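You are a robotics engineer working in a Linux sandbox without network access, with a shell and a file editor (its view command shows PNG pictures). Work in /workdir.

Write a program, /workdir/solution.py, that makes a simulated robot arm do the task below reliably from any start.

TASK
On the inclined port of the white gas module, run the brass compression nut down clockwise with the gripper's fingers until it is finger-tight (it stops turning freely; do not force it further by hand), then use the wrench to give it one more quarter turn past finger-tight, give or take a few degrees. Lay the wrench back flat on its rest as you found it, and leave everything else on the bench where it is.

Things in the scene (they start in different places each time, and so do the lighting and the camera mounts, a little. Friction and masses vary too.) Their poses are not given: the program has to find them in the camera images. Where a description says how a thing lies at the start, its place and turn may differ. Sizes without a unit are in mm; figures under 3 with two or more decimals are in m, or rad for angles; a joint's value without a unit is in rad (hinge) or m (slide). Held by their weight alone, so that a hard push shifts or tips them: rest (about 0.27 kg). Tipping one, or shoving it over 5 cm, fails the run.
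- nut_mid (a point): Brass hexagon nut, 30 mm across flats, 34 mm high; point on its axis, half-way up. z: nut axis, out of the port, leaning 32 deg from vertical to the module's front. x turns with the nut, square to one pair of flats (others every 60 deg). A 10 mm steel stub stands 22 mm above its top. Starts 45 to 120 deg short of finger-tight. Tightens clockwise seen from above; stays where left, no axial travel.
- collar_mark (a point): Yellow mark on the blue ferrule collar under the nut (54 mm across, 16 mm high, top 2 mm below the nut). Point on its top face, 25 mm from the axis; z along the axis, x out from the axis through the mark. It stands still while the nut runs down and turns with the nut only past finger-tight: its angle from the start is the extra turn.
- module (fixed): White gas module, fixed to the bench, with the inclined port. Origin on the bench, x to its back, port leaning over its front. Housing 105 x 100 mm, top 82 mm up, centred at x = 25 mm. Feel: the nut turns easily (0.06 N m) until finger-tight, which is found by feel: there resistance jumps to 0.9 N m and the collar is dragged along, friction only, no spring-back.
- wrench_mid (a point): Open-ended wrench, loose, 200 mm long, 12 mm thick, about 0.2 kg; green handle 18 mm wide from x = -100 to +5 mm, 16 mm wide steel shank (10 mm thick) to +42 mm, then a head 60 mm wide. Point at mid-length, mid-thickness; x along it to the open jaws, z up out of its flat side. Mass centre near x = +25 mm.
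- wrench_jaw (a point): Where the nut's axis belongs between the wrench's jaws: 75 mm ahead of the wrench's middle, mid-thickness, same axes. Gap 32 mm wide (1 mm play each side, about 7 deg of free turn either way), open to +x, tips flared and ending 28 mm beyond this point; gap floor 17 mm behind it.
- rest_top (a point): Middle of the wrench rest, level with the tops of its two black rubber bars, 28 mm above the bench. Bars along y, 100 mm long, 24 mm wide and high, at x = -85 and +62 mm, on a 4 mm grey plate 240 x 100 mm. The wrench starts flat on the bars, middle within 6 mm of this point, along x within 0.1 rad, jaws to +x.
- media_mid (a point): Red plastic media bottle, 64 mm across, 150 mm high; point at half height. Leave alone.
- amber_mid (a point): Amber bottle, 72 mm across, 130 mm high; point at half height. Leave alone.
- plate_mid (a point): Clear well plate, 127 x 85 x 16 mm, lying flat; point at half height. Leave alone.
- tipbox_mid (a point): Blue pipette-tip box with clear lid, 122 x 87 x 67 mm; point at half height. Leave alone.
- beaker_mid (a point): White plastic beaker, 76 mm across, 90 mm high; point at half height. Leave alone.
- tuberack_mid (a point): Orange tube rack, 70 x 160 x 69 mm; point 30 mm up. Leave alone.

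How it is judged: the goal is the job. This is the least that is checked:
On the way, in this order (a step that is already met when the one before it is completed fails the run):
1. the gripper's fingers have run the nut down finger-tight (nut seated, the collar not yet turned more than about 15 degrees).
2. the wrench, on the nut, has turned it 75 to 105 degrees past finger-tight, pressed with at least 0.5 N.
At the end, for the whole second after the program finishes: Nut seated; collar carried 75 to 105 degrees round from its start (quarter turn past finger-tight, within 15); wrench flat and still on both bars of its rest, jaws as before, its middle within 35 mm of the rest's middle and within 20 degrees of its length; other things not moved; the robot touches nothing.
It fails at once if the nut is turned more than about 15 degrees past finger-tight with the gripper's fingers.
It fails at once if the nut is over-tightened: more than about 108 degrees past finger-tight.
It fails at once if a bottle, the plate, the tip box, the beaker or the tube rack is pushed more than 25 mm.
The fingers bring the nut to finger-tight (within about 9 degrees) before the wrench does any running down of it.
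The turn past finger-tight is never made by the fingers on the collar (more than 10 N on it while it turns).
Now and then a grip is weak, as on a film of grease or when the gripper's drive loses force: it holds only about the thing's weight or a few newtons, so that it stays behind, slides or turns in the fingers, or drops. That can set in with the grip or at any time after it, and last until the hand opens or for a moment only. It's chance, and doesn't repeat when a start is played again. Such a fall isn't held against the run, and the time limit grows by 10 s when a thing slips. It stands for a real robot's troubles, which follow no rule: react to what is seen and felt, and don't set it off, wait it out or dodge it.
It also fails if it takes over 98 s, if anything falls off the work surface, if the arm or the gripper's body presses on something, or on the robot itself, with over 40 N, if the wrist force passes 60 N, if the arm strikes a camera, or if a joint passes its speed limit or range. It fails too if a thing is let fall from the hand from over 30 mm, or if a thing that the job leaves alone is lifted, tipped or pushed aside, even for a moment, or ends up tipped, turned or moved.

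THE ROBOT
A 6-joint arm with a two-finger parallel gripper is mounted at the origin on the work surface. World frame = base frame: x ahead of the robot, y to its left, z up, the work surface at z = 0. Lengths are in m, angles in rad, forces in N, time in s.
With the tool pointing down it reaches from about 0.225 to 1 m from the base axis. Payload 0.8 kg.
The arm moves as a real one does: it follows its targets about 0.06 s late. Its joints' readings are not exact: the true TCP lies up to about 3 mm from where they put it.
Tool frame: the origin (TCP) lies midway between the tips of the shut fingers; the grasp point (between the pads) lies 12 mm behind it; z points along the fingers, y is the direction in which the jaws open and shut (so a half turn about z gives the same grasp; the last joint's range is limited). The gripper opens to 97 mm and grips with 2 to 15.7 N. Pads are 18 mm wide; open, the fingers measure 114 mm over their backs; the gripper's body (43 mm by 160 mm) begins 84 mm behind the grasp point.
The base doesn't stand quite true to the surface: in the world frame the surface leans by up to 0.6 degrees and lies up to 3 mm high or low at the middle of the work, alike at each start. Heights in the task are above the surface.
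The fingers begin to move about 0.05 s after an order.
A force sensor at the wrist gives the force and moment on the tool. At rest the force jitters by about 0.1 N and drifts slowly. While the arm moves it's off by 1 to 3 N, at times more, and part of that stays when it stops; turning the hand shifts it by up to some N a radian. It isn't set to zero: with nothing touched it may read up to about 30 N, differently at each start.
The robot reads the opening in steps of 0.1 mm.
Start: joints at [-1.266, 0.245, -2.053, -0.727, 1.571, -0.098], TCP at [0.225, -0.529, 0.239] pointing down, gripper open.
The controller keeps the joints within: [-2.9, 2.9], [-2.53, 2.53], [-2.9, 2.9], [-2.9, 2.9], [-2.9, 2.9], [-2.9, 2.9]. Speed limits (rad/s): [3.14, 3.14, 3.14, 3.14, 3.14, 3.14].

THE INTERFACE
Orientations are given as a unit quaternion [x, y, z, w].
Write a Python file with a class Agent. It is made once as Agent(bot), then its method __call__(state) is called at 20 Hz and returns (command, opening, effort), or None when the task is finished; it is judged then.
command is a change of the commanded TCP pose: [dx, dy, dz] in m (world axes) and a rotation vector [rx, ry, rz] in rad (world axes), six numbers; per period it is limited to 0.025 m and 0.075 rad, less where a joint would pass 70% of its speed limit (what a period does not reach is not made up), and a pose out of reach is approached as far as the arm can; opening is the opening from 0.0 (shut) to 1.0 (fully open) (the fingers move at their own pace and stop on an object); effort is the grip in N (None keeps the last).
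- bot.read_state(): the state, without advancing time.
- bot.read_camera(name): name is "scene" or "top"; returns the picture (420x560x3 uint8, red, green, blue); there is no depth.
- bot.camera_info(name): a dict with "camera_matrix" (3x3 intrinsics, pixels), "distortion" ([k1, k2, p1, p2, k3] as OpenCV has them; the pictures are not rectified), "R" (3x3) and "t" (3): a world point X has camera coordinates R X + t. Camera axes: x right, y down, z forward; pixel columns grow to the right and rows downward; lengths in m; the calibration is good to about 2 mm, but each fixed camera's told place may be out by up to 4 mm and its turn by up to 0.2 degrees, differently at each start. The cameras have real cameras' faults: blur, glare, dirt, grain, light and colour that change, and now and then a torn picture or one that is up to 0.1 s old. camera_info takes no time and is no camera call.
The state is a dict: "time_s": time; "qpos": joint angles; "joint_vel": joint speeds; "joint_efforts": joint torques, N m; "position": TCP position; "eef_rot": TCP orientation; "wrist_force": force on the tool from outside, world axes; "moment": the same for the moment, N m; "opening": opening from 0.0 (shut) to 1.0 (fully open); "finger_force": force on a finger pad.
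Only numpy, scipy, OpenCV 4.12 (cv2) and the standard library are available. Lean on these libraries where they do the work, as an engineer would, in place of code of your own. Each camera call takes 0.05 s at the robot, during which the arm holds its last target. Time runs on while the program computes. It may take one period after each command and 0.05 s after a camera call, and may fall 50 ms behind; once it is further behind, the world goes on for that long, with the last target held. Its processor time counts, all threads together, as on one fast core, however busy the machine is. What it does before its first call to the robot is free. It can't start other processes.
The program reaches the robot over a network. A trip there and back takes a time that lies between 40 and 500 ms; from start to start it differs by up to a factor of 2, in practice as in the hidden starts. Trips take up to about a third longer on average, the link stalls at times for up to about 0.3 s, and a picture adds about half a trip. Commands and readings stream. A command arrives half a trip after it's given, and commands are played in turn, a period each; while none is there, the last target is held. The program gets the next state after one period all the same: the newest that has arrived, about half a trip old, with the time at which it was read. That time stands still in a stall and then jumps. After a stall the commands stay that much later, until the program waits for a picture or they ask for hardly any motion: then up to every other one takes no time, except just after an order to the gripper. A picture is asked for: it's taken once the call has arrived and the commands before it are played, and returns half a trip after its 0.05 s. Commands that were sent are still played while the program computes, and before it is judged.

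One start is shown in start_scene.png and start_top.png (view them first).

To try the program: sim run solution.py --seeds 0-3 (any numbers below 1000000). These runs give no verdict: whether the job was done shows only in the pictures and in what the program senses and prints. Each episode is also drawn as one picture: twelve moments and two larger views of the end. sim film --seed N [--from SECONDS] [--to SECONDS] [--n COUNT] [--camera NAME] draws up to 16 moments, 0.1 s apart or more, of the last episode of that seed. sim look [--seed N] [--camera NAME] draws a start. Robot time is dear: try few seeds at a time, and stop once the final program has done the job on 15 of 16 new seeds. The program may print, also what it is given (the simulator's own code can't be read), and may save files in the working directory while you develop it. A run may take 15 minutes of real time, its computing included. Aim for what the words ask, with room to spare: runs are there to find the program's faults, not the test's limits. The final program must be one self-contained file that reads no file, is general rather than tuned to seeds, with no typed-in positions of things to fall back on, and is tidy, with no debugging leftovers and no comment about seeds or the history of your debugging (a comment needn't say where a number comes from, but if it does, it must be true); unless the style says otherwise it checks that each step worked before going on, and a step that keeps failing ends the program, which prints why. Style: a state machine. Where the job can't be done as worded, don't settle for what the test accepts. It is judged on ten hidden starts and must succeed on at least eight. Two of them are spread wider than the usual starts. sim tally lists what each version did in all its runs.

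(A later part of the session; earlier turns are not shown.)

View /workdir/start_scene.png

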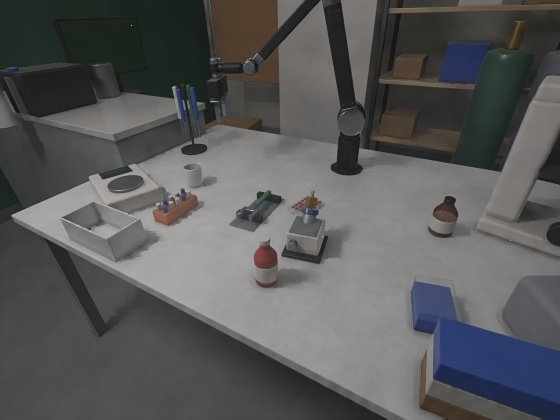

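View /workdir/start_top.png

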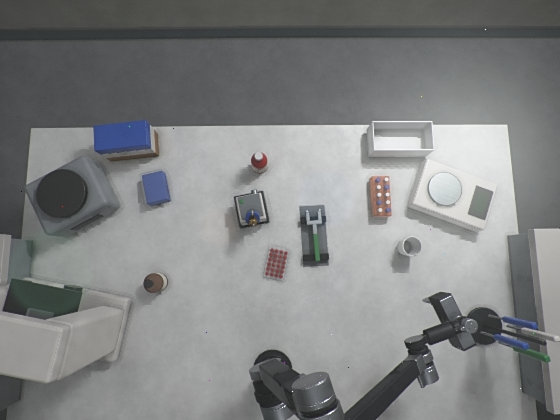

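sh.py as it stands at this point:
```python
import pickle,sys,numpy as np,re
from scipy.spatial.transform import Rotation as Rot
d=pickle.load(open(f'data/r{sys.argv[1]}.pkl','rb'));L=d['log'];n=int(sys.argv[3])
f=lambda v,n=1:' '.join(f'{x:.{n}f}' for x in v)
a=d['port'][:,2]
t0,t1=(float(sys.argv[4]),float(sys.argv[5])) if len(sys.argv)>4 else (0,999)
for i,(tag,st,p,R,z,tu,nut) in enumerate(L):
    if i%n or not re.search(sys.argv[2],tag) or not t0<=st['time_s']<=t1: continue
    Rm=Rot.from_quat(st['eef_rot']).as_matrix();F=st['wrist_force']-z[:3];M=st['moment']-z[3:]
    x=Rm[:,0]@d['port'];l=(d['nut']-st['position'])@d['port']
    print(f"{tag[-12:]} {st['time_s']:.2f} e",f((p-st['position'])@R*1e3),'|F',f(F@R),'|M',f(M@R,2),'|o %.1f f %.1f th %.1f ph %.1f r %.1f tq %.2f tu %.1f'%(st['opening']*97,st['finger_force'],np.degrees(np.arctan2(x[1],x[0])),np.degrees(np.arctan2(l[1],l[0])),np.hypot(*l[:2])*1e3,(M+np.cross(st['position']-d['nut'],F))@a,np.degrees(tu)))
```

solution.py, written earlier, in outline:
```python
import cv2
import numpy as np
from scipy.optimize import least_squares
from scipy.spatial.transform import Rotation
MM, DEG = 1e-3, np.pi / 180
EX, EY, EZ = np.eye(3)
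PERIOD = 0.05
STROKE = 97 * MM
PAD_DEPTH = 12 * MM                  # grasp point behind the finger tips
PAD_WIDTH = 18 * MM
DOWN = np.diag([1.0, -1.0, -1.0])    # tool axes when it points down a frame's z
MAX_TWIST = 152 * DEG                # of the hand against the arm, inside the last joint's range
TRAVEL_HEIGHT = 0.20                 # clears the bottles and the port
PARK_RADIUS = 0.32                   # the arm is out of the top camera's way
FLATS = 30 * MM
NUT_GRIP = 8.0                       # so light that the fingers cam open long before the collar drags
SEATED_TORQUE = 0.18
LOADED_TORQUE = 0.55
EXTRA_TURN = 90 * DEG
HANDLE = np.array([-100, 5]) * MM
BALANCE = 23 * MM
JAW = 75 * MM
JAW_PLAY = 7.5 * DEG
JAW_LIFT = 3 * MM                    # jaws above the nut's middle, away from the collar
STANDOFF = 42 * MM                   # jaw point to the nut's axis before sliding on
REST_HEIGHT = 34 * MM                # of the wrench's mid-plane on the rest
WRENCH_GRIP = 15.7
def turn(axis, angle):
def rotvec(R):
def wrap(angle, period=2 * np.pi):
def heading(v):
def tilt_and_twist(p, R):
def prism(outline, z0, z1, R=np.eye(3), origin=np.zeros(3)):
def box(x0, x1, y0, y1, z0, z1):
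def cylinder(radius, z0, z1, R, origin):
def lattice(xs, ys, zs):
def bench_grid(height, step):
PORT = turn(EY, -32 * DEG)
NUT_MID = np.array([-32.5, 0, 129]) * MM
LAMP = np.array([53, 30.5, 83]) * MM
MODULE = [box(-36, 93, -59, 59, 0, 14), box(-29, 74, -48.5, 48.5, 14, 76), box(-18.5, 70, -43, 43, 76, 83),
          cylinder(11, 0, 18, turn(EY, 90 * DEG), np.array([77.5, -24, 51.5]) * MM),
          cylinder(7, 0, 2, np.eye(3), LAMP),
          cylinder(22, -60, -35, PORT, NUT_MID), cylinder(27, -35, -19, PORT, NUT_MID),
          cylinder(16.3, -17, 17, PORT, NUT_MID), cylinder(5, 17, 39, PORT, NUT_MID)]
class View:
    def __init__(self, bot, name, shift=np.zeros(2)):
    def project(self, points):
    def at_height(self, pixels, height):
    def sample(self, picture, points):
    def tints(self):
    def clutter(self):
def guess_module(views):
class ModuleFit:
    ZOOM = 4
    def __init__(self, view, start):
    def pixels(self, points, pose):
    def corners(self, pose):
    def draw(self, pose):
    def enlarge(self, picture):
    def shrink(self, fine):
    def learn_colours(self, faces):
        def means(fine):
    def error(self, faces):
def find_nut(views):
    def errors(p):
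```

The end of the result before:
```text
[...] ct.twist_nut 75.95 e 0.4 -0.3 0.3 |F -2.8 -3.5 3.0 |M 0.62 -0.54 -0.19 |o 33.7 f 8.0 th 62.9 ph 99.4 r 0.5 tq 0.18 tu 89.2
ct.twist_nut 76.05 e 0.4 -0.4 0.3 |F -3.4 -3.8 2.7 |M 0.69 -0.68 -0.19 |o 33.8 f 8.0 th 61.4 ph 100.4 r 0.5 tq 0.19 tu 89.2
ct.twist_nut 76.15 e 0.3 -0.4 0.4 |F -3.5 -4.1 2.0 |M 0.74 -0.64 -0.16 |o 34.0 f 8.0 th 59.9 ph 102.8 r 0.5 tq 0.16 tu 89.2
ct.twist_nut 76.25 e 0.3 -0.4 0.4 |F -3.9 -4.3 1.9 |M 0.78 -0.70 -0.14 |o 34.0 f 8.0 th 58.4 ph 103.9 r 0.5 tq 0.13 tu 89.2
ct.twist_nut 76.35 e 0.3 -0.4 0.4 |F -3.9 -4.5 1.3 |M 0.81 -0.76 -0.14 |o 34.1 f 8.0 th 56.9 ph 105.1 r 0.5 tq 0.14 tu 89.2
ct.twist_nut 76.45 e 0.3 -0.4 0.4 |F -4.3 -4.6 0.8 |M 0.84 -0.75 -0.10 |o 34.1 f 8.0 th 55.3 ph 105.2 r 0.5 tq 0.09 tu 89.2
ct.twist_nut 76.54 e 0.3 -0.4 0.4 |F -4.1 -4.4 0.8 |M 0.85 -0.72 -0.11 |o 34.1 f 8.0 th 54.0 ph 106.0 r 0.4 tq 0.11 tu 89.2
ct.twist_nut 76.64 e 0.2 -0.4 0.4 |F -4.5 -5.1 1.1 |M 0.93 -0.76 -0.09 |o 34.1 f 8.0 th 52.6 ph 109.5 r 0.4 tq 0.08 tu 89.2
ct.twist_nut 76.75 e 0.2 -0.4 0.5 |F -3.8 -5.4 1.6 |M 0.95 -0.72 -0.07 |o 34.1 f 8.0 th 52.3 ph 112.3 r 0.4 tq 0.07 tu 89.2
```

```bash
cd /workdir; for s in 3 4; do python3 sh.py $s 'confirm_seated.twist' 2;  python3 sh.py $s 'tighten|withdraw' 6|head -30; done; python3 sh.py 6 'tighten' 5 50 70
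cat > drift.py <<'E'
from solution import *; import pickle,sys
np.set_printoptions(precision=3,suppress=True,linewidth=200)
for s in sys.argv[1:]:
    d=pickle.load(open(f'data/r{s}.pkl','rb'))
    L=[l for l in d['log'] if (l[1]['finger_force']<.1)]
    R=np.array([Rotation.from_quat(l[1]['eef_rot']).as_matrix() for l in L]);q=np.array([l[1]['qpos'] for l in L]);t=np.array([l[1]['time_s'] for l in L])
    Y=np.array([np.r_[l[1]['wrist_force'],l[1]['moment']] for l in L]); one=np.ones((len(L),1))
    Yt=np.c_[np.einsum('ni,nij->nj',Y[:,:3],R),np.einsum('ni,nij->nj',Y[:,3:],R)]
    for n,X,y in(('const',one,Y),('R',np.c_[one,R.reshape(-1,9)],Y),('q',np.c_[one,q],Y),('rv',np.c_[one,rotvec(R@R[0].T)],Y),('tool g',np.c_[one,R[:,2]],Yt),('tool q',np.c_[one,q],Yt),('tool R',np.c_[one,R.reshape(-1,9)],Yt)):
        c=np.linalg.lstsq(X,y,rcond=None)[0]; print(s,n,(y-X@c).std(0))
E
python3 drift.py 3 4 5 6
```

```text
ed.twist_nut 12.23 e -0.8 0.1 0.6 |F -1.2 3.0 1.5 |M -0.54 -0.25 -0.04 |o 30.2 f 8.0 th -13.1 ph 172.0 r 0.8 tq 0.04 tu 0.0
ed.twist_nut 12.34 e -0.8 0.1 0.6 |F -1.0 2.3 2.9 |M -0.43 -0.17 -0.08 |o 30.2 f 8.0 th -13.1 ph 170.1 r 0.8 tq 0.08 tu 0.0
ed.twist_nut 12.44 e -1.0 0.1 0.7 |F 0.7 2.5 5.4 |M -0.49 0.15 -0.27 |o 30.5 f 8.1 th -14.5 ph 170.1 r 1.0 tq 0.27 tu 0.0
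ed.twist_nut 12.53 e -1.2 0.2 0.8 |F 1.2 2.1 5.4 |M -0.43 0.25 -0.29 |o 30.7 f 8.3 th -15.9 ph 168.8 r 1.2 tq 0.28 tu 0.0
ed.twist_nut 12.64 e -1.4 0.2 0.8 |F 1.8 2.1 4.5 |M -0.37 0.18 -0.26 |o 31.1 f 8.0 th -17.6 ph 165.6 r 1.4 tq 0.26 tu 0.0
ed.twist_nut 15.43 e -1.2 0.2 0.8 |F -2.0 2.6 -4.1 |M -0.48 -0.33 -0.03 |o 30.1 f 8.0 th -72.8 ph 116.6 r 1.2 tq 0.03 tu 0.0
ed.twist_nut 15.54 e -1.2 0.3 0.8 |F -1.6 2.6 -4.0 |M -0.50 -0.28 -0.15 |o 30.1 f 8.0 th -72.9 ph 116.5 r 1.2 tq 0.15 tu 0.0
ed.twist_nut 15.65 e -1.4 0.3 0.8 |F 1.5 -0.1 -0.5 |M -0.17 0.33 -0.32 |o 30.5 f 8.1 th -74.7 ph 112.3 r 1.4 tq 0.32 tu 0.0
ed.twist_nut 15.72 e -1.4 0.3 0.8 |F 2.3 0.5 -0.2 |M -0.16 0.37 -0.33 |o 30.7 f 8.2 th -76.2 ph 110.6 r 1.5 tq 0.33 tu 0.0
ed.twist_nut 15.83 e -1.6 0.3 0.9 |F 3.2 0.4 -0.1 |M -0.10 0.55 -0.34 |o 31.2 f 8.7 th -78.3 ph 107.3 r 1.6 tq 0.34 tu 0.0
tighten 28.24 e -2.3 -5.8 0.8 |F -3.4 1.2 0.8 |M -0.11 -0.71 -0.01 |o 15.9 f 15.7 th -15.0 ph -13.9 r 51.3 tq 0.05 tu 0.0
tighten 28.54 e -2.9 -5.7 -0.7 |F -3.3 0.3 -0.8 |M -0.04 -0.64 -0.19 |o 15.9 f 15.7 th -22.5 ph -21.9 r 51.1 tq 0.19 tu 0.0
tighten 28.84 e -4.3 -9.0 -0.7 |F -0.8 7.2 0.5 |M -1.24 -0.24 -0.37 |o 16.5 f 16.3 th -30.0 ph -26.5 r 50.4 tq 0.72 tu 8.1
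tighten 29.15 e -5.6 -11.9 -0.5 |F 0.9 11.3 1.2 |M -2.02 0.12 -0.33 |o 16.8 f 16.3 th -37.9 ph -32.8 r 49.9 tq 0.90 tu 14.8
tighten 29.44 e -6.0 -12.8 -0.2 |F 4.0 13.3 2.7 |M -2.47 0.56 -0.19 |o 16.6 f 15.6 th -45.3 ph -41.3 r 50.0 tq 0.88 tu 23.0
tighten 29.73 e -5.4 -13.7 0.5 |F 10.0 12.7 2.9 |M -2.33 1.64 -0.19 |o 16.5 f 15.6 th -52.7 ph -49.5 r 50.6 tq 0.90 tu 30.8
tighten 30.04 e -5.1 -13.4 0.2 |F 9.9 13.1 1.5 |M -2.44 1.62 -0.17 |o 16.3 f 15.6 th -60.5 ph -58.0 r 50.7 tq 0.89 tu 39.1
tighten 30.34 e -5.0 -13.3 -0.2 |F 9.8 13.4 0.5 |M -2.37 1.59 -0.18 |o 16.3 f 15.6 th -68.1 ph -65.6 r 50.7 tq 0.92 tu 46.6
tighten 30.62 e -5.0 -13.7 -0.6 |F 9.7 12.8 -0.4 |M -2.30 1.58 -0.20 |o 16.3 f 15.7 th -75.2 ph -72.6 r 50.8 tq 0.91 tu 53.7
tighten 30.89 e -4.9 -13.4 -0.9 |F 9.1 12.4 -0.7 |M -2.25 1.56 -0.21 |o 16.3 f 15.7 th -81.8 ph -79.2 r 50.8 tq 0.89 tu 60.4
tighten 31.24 e -4.9 -13.4 -1.4 |F 8.1 12.4 -1.3 |M -2.16 1.51 -0.23 |o 16.3 f 15.8 th -89.3 ph -86.7 r 50.8 tq 0.91 tu 67.9
tighten 31.54 e -5.0 -13.4 -1.7 |F 8.1 12.2 -1.6 |M -2.14 1.49 -0.24 |o 16.3 f 15.8 th -96.8 ph -94.2 r 50.8 tq 0.91 tu 75.3
tighten 31.84 e -4.8 -11.4 -2.1 |F 7.5 12.4 -1.4 |M -2.16 1.38 -0.25 |o 16.3 f 15.8 th -103.8 ph -101.3 r 50.9 tq 0.91 tu 82.3
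tighten 32.13 e -4.8 -10.2 -2.4 |F 7.7 12.1 -2.1 |M -2.16 1.33 -0.26 |o 16.3 f 15.8 th -107.5 ph -105.0 r 50.9 tq 0.90 tu 86.0
tighten 32.44 e -4.9 -10.1 -2.5 |F 7.4 12.4 -2.1 |M -2.13 1.33 -0.26 |o 16.3 f 15.8 th -109.5 ph -106.9 r 50.9 tq 0.91 tu 88.0
.nudge.glide 32.74 e -3.3 -3.3 -1.9 |F 6.6 12.7 -1.4 |M -2.22 1.15 -0.24 |o 16.3 f 15.8 th -110.9 ph -108.3 r 50.9 tq 0.88 tu 88.7
.nudge.glide 33.03 e -1.6 3.6 0.9 |F 8.6 10.8 5.3 |M -1.86 1.37 0.16 |o 15.9 f 15.7 th -106.2 ph -107.4 r 51.5 tq 0.37 tu 88.7
ighten.nudge 33.33 e -1.8 3.5 2.0 |F 8.3 6.4 6.2 |M -1.11 1.28 0.29 |o 16.2 f 15.9 th -103.6 ph -106.4 r 51.7 tq 0.02 tu 88.7
ighten.nudge 33.64 e -3.0 5.7 3.2 |F 8.0 4.6 5.1 |M -0.82 1.31 0.27 |o 16.2 f 15.9 th -103.5 ph -106.2 r 51.7 tq -0.06 tu 88.7
ighten.nudge 33.94 e -4.0 7.2 4.0 |F 8.0 2.4 3.6 |M -0.49 1.32 0.20 |o 16.2 f 15.7 th -103.4 ph -105.6 r 51.7 tq -0.10 tu 88.7
thdraw.glide 34.23 e -2.2 1.6 0.8 |F 8.5 0.5 2.6 |M -0.22 1.43 0.12 |o 16.1 f 15.5 th -103.4 ph -105.1 r 51.7 tq -0.11 tu 88.7
thdraw.glide 34.53 e -13.6 0.8 0.4 |F 8.9 1.2 2.1 |M -0.31 1.58 0.05 |o 15.9 f 15.6 th -103.5 ph -104.2 r 52.0 tq 0.01 tu 88.7
thdraw.glide 34.85 e -21.4 0.7 -0.4 |F 19.0 3.8 2.5 |M -0.66 3.21 0.01 |o 15.9 f 15.7 th -103.8 ph -104.1 r 60.9 tq 0.21 tu 88.7
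thdraw.glide 35.14 e -22.9 1.2 0.1 |F 26.1 3.4 1.7 |M -0.72 4.42 0.07 |o 15.9 f 18.5 th -104.1 ph -104.4 r 71.1 tq 0.14 tu 88.7
thdraw.glide 35.43 e -1.1 3.2 -20.3 |F -0.2 -0.2 0.7 |M -0.07 -0.08 0.01 |o 15.9 f 18.2 th -103.4 ph -105.4 r 93.9 tq -0.03 tu 88.7
thdraw.glide 35.74 e 4.1 1.4 -50.3 |F 0.5 -0.4 1.6 |M -0.09 -0.05 0.01 |o 15.9 f 18.2 th -103.1 ph -104.2 r 99.1 tq -0.05 tu 88.7
thdraw.glide 36.03 e 4.2 2.7 -22.3 |F -0.2 -0.3 -0.1 |M -0.10 -0.04 0.02 |o 15.9 f 18.2 th -103.1 ph -104.9 r 99.2 tq -0.06 tu 88.7
ed.twist_nut 11.84 e 0.4 -0.3 0.4 |F -2.0 -4.6 -5.2 |M 0.93 -0.39 -0.10 |o 30.2 f 8.0 th 92.8 ph 116.9 r 0.7 tq 0.09 tu 0.0
ed.twist_nut 11.94 e 0.4 -0.3 0.4 |F -2.2 -4.5 -5.0 |M 0.91 -0.41 -0.10 |o 30.2 f 8.0 th 92.8 ph 116.9 r 0.7 tq 0.10 tu 0.0
ed.twist_nut 12.04 e 0.4 -0.3 0.4 |F -3.4 -4.7 -4.9 |M 0.92 -0.58 -0.28 |o 30.2 f 8.1 th 92.1 ph 114.7 r 0.7 tq 0.28 tu 0.0
ed.twist_nut 12.14 e 0.5 -0.3 0.3 |F -5.0 -4.7 -4.8 |M 0.94 -0.87 -0.32 |o 30.6 f 8.2 th 90.7 ph 111.4 r 0.8 tq 0.31 tu 0.0
ed.twist_nut 12.25 e 0.5 -0.3 0.3 |F -3.9 -4.3 -3.2 |M 0.80 -0.78 -0.30 |o 31.0 f 8.0 th 89.1 ph 109.1 r 0.8 tq 0.30 tu 0.0
ed.twist_nut 12.30 e 0.5 -0.3 0.3 |F -4.5 -4.1 -3.1 |M 0.77 -0.73 -0.32 |o 31.1 f 8.0 th 88.3 ph 108.8 r 0.8 tq 0.31 tu 0.0
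ed.twist_nut 14.94 e -0.6 -0.4 0.8 |F 0.1 -6.2 -0.1 |M 1.13 0.06 -0.07 |o 30.2 f 8.0 th 32.6 ph 179.0 r 0.8 tq 0.07 tu 0.0
ed.twist_nut 15.04 e -0.7 -0.4 0.8 |F 0.2 -6.3 -0.2 |M 1.14 0.02 -0.07 |o 30.2 f 8.0 th 32.6 ph 178.8 r 0.8 tq 0.08 tu 0.0
ed.twist_nut 15.15 e -0.5 -0.4 0.8 |F -2.6 -5.9 -1.0 |M 1.04 -0.43 -0.25 |o 30.5 f 8.0 th 31.5 ph 173.8 r 0.7 tq 0.25 tu 0.0
ed.twist_nut 15.24 e -0.4 -0.3 0.7 |F -5.4 -5.0 -1.7 |M 0.96 -0.95 -0.30 |o 30.8 f 8.0 th 29.7 ph 166.0 r 0.5 tq 0.30 tu 0.0
ed.twist_nut 15.34 e -0.4 -0.3 0.7 |F -5.0 -4.7 -1.6 |M 0.92 -0.96 -0.33 |o 31.2 f 8.0 th 27.7 ph 164.5 r 0.5 tq 0.33 tu 0.0
tighten 27.33 e -0.4 -1.7 0.3 |F 0.7 0.7 0.1 |M -0.08 0.07 0.02 |o 15.9 f 15.7 th 92.7 ph 92.0 r 54.1 tq 0.02 tu 0.0
tighten 27.64 e 1.4 -5.8 -0.9 |F -0.6 -3.5 -1.1 |M 0.59 0.03 -0.20 |o 15.9 f 15.7 th 87.4 ph 88.5 r 56.0 tq 0.00 tu 0.0
tighten 27.95 e 2.1 -7.5 -0.9 |F -1.4 0.6 -0.5 |M -0.05 -0.21 -0.39 |o 16.1 f 16.1 th 79.7 ph 82.0 r 56.5 tq 0.41 tu 0.0
tighten 28.25 e 0.4 -12.7 -0.1 |F 0.5 7.0 0.4 |M -1.19 0.11 -0.42 |o 17.0 f 16.9 th 72.0 ph 78.0 r 55.1 tq 0.80 tu 9.8
tighten 28.55 e -0.8 -16.6 0.1 |F 0.5 10.0 -0.0 |M -1.68 0.10 -0.39 |o 17.4 f 16.9 th 65.9 ph 73.2 r 54.3 tq 0.92 tu 14.7
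tighten 28.85 e -0.9 -16.7 -0.2 |F -0.6 13.2 -0.3 |M -2.27 -0.04 -0.21 |o 17.1 f 15.7 th 58.3 ph 64.2 r 54.1 tq 0.91 tu 23.1
tighten 29.13 e -1.3 -16.8 -0.6 |F -1.0 13.6 -1.5 |M -2.32 -0.12 -0.19 |o 17.0 f 15.6 th 51.2 ph 56.8 r 54.0 tq 0.91 tu 30.7
tighten 29.43 e -1.5 -16.6 -0.9 |F -1.5 13.9 -2.1 |M -2.37 -0.20 -0.17 |o 17.0 f 15.5 th 43.7 ph 49.2 r 53.9 tq 0.90 tu 38.2
tighten 29.75 e -1.3 -16.1 -0.6 |F 3.3 14.2 -0.3 |M -2.32 0.63 -0.16 |o 17.0 f 15.4 th 35.8 ph 41.0 r 54.2 tq 0.95 tu 46.1
tighten 30.05 e -1.2 -16.1 -0.6 |F 4.7 13.7 -0.8 |M -2.25 0.83 -0.18 |o 17.0 f 15.4 th 28.3 ph 33.6 r 54.3 tq 0.95 tu 53.5
tighten 30.35 e -1.4 -16.2 -1.0 |F 4.0 13.0 -1.2 |M -2.24 0.77 -0.19 |o 17.0 f 15.4 th 20.9 ph 26.1 r 54.3 tq 0.92 tu 60.9
tighten 30.65 e -1.5 -16.2 -1.4 |F 3.9 13.4 -2.1 |M -2.21 0.72 -0.19 |o 17.0 f 15.4 th 13.5 ph 18.7 r 54.3 tq 0.94 tu 68.4
tighten 30.95 e -1.6 -15.9 -1.8 |F 3.8 13.4 -2.2 |M -2.22 0.66 -0.21 |o 17.0 f 15.4 th 6.1 ph 11.3 r 54.3 tq 0.96 tu 75.8
tighten 31.24 e -1.4 -13.7 -2.2 |F 2.9 14.1 -2.5 |M -2.22 0.55 -0.21 |o 16.8 f 15.4 th 0.2 ph 5.3 r 54.3 tq 0.99 tu 82.1
tighten 31.55 e -1.4 -12.8 -2.3 |F 2.6 14.1 -2.4 |M -2.21 0.53 -0.22 |o 16.8 f 15.4 th -2.7 ph 2.4 r 54.3 tq 0.99 tu 85.0
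tighten 31.84 e -1.5 -12.9 -2.5 |F 3.0 13.8 -2.3 |M -2.17 0.57 -0.22 |o 16.8 f 15.4 th -4.4 ph 0.7 r 54.3 tq 0.99 tu 86.7
.nudge.glide 32.15 e -1.4 -12.3 -2.7 |F 2.4 13.8 -2.0 |M -2.18 0.57 -0.23 |o 16.8 f 15.4 th -6.3 ph -1.1 r 54.3 tq 0.99 tu 88.5
.nudge.glide 32.44 e -0.0 -2.1 -1.8 |F -0.5 14.2 -1.4 |M -2.34 0.02 -0.16 |o 16.6 f 15.3 th -5.8 ph -1.9 r 54.4 tq 0.93 tu 88.5
ighten.nudge 32.74 e 0.2 1.5 0.1 |F -1.1 2.4 1.8 |M -0.36 -0.38 0.15 |o 15.9 f 15.7 th 0.5 ph 0.5 r 54.7 tq -0.02 tu 88.5
thdraw.glide 33.05 e -1.9 0.0 0.0 |F -2.4 2.0 2.2 |M -0.22 -0.57 0.09 |o 15.9 f 15.7 th 2.2 ph 2.1 r 54.6 tq 0.02 tu 88.5
thdraw.glide 33.34 e -13.7 -0.1 -2.3 |F 13.1 -0.3 -0.3 |M 0.18 2.31 -0.04 |o 15.9 f 15.7 th 2.1 ph 2.2 r 55.6 tq 0.02 tu 88.5
thdraw.glide 33.65 e -20.4 -1.3 -1.4 |F 16.2 -0.1 -1.2 |M 0.15 3.00 -0.28 |o 15.9 f 15.8 th 1.8 ph 3.2 r 65.7 tq 0.27 tu 88.5
thdraw.glide 33.84 e -28.2 -0.6 1.4 |F 24.4 0.5 -0.9 |M -0.14 4.24 -0.20 |o 15.9 f 15.7 th 1.4 ph 2.6 r 68.9 tq 0.27 tu 88.5
thdraw.glide 34.25 e -25.2 -0.7 -17.9 |F 26.9 0.3 -1.9 |M 0.01 4.83 -0.23 |o 15.9 f 16.5 th 1.3 ph 2.6 r 76.1 tq 0.27 tu 88.5
thdraw.glide 34.54 e -12.5 -3.5 -82.6 |F -0.4 1.0 1.2 |M 0.00 0.03 -0.04 |o 15.9 f 16.1 th 2.0 ph 4.1 r 99.8 tq 0.14 tu 88.5
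thdraw.glide 34.83 e -9.7 -1.6 -60.1 |F -1.2 0.1 -0.0 |M 0.01 0.05 -0.04 |o 15.9 f 16.1 th 2.1 ph 3.0 r 98.7 tq 0.04 tu 88.5
tighten 57.41 e -1.8 -1.7 0.2 |F -0.1 0.7 0.6 |M -0.03 -0.05 -0.04 |o 15.9 f 15.6 th 31.4 ph 32.4 r 53.1 tq 0.08 tu 69.7
tighten 57.66 e 1.8 -6.6 -0.7 |F -1.1 -0.1 0.5 |M 0.16 -0.32 -0.16 |o 15.9 f 15.7 th 29.6 ph 30.7 r 56.9 tq 0.15 tu 69.7
tighten 57.91 e 2.5 -7.0 0.4 |F 0.8 1.0 2.1 |M -0.17 -0.03 -0.20 |o 15.9 f 15.8 th 23.5 ph 24.4 r 57.2 tq 0.26 tu 69.7
tighten 58.15 e 1.5 -9.5 0.7 |F 2.9 5.8 0.9 |M -0.95 0.35 -0.38 |o 16.2 f 16.2 th 17.4 ph 20.1 r 56.3 tq 0.72 tu 75.7
tighten 58.41 e 1.0 -9.9 0.3 |F 4.0 8.9 -0.3 |M -1.53 0.59 -0.36 |o 16.5 f 16.4 th 11.2 ph 15.2 r 55.5 tq 0.88 tu 81.1
tighten 58.66 e 1.2 -9.2 -0.2 |F 4.1 11.1 -0.9 |M -1.74 0.69 -0.26 |o 16.5 f 16.0 th 7.7 ph 11.0 r 55.5 tq 0.89 tu 84.6
tighten 58.91 e 1.4 -9.5 -0.8 |F 4.9 11.9 -1.7 |M -1.97 0.84 -0.18 |o 16.3 f 15.8 th 5.8 ph 8.6 r 55.5 tq 0.85 tu 87.0
tighten 59.08 e 1.6 -10.1 -1.2 |F 6.2 12.6 -2.1 |M -2.05 0.99 -0.16 |o 16.2 f 15.7 th 4.8 ph 7.3 r 55.5 tq 0.88 tu 88.4
.nudge.glide 59.41 e 1.5 -1.8 -1.2 |F 3.7 13.5 -1.9 |M -2.25 0.61 -0.09 |o 16.2 f 15.6 th 3.4 ph 5.4 r 55.5 tq 0.83 tu 89.2
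.nudge.glide 59.65 e 0.5 3.5 -0.2 |F -3.3 8.6 1.2 |M -1.46 -0.65 0.27 |o 15.9 f 15.8 th 7.2 ph 6.6 r 55.5 tq 0.21 tu 89.2
ighten.nudge 59.90 e 0.5 1.3 1.2 |F -4.0 3.2 2.5 |M -0.47 -0.88 0.27 |o 15.9 f 15.8 th 10.3 ph 9.2 r 55.4 tq -0.09 tu 89.2
ighten.nudge 60.16 e 0.8 1.2 1.7 |F -6.2 1.3 1.6 |M -0.18 -1.31 0.15 |o 15.9 f 15.7 th 10.4 ph 9.8 r 55.2 tq -0.08 tu 89.2
3 const [0.474 0.493 0.541 0.016 0.117 0.012]
3 R [0.454 0.466 0.507 0.012 0.014 0.007]
3 q [0.457 0.469 0.513 0.012 0.015 0.008]
3 rv [0.465 0.482 0.529 0.013 0.017 0.008]
3 tool g [0.565 0.69  0.526 0.013 0.016 0.007]
3 tool q [0.623 0.472 0.511 0.022 0.037 0.006]
3 tool R [0.473 0.451 0.504 0.012 0.015 0.006]
4 const [0.499 0.554 0.525 0.048 0.111 0.044]
4 R [0.473 0.464 0.507 0.012 0.016 0.008]
4 q [0.468 0.489 0.51  0.013 0.015 0.011]
4 rv [0.48  0.492 0.52  0.013 0.018 0.01 ]
4 tool g [1.068 1.174 0.574 0.037 0.033 0.016]
4 tool q [0.8   0.692 0.524 0.036 0.034 0.009]
4 tool R [0.5   0.448 0.509 0.013 0.017 0.006]
5 const [0.552 0.522 0.622 0.036 0.139 0.157]
5 R [0.526 0.494 0.597 0.016 0.021 0.008]
5 q [0.523 0.497 0.595 0.021 0.02  0.014]
5 rv [0.536 0.507 0.612 0.021 0.023 0.015]
5 tool g [2.262 1.038 0.601 0.058 0.137 0.085]
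5 tool q [0.587 0.762 0.589 0.042 0.029 0.017]
5 tool R [0.516 0.508 0.597 0.017 0.021 0.009]
6 const [0.524 0.605 0.553 0.069 0.08  0.218]
6 R [0.514 0.497 0.541 0.018 0.025 0.01 ]
6 q [0.501 0.504 0.534 0.02  0.025 0.018]
6 rv [0.515 0.51  0.552 0.021 0.027 0.021]
6 tool g [1.035 1.401 0.583 0.043 0.037 0.025]
6 tool q [0.684 0.713 0.537 0.028 0.03  0.018]
6 tool R [0.538 0.471 0.543 0.017 0.027 0.008]
```

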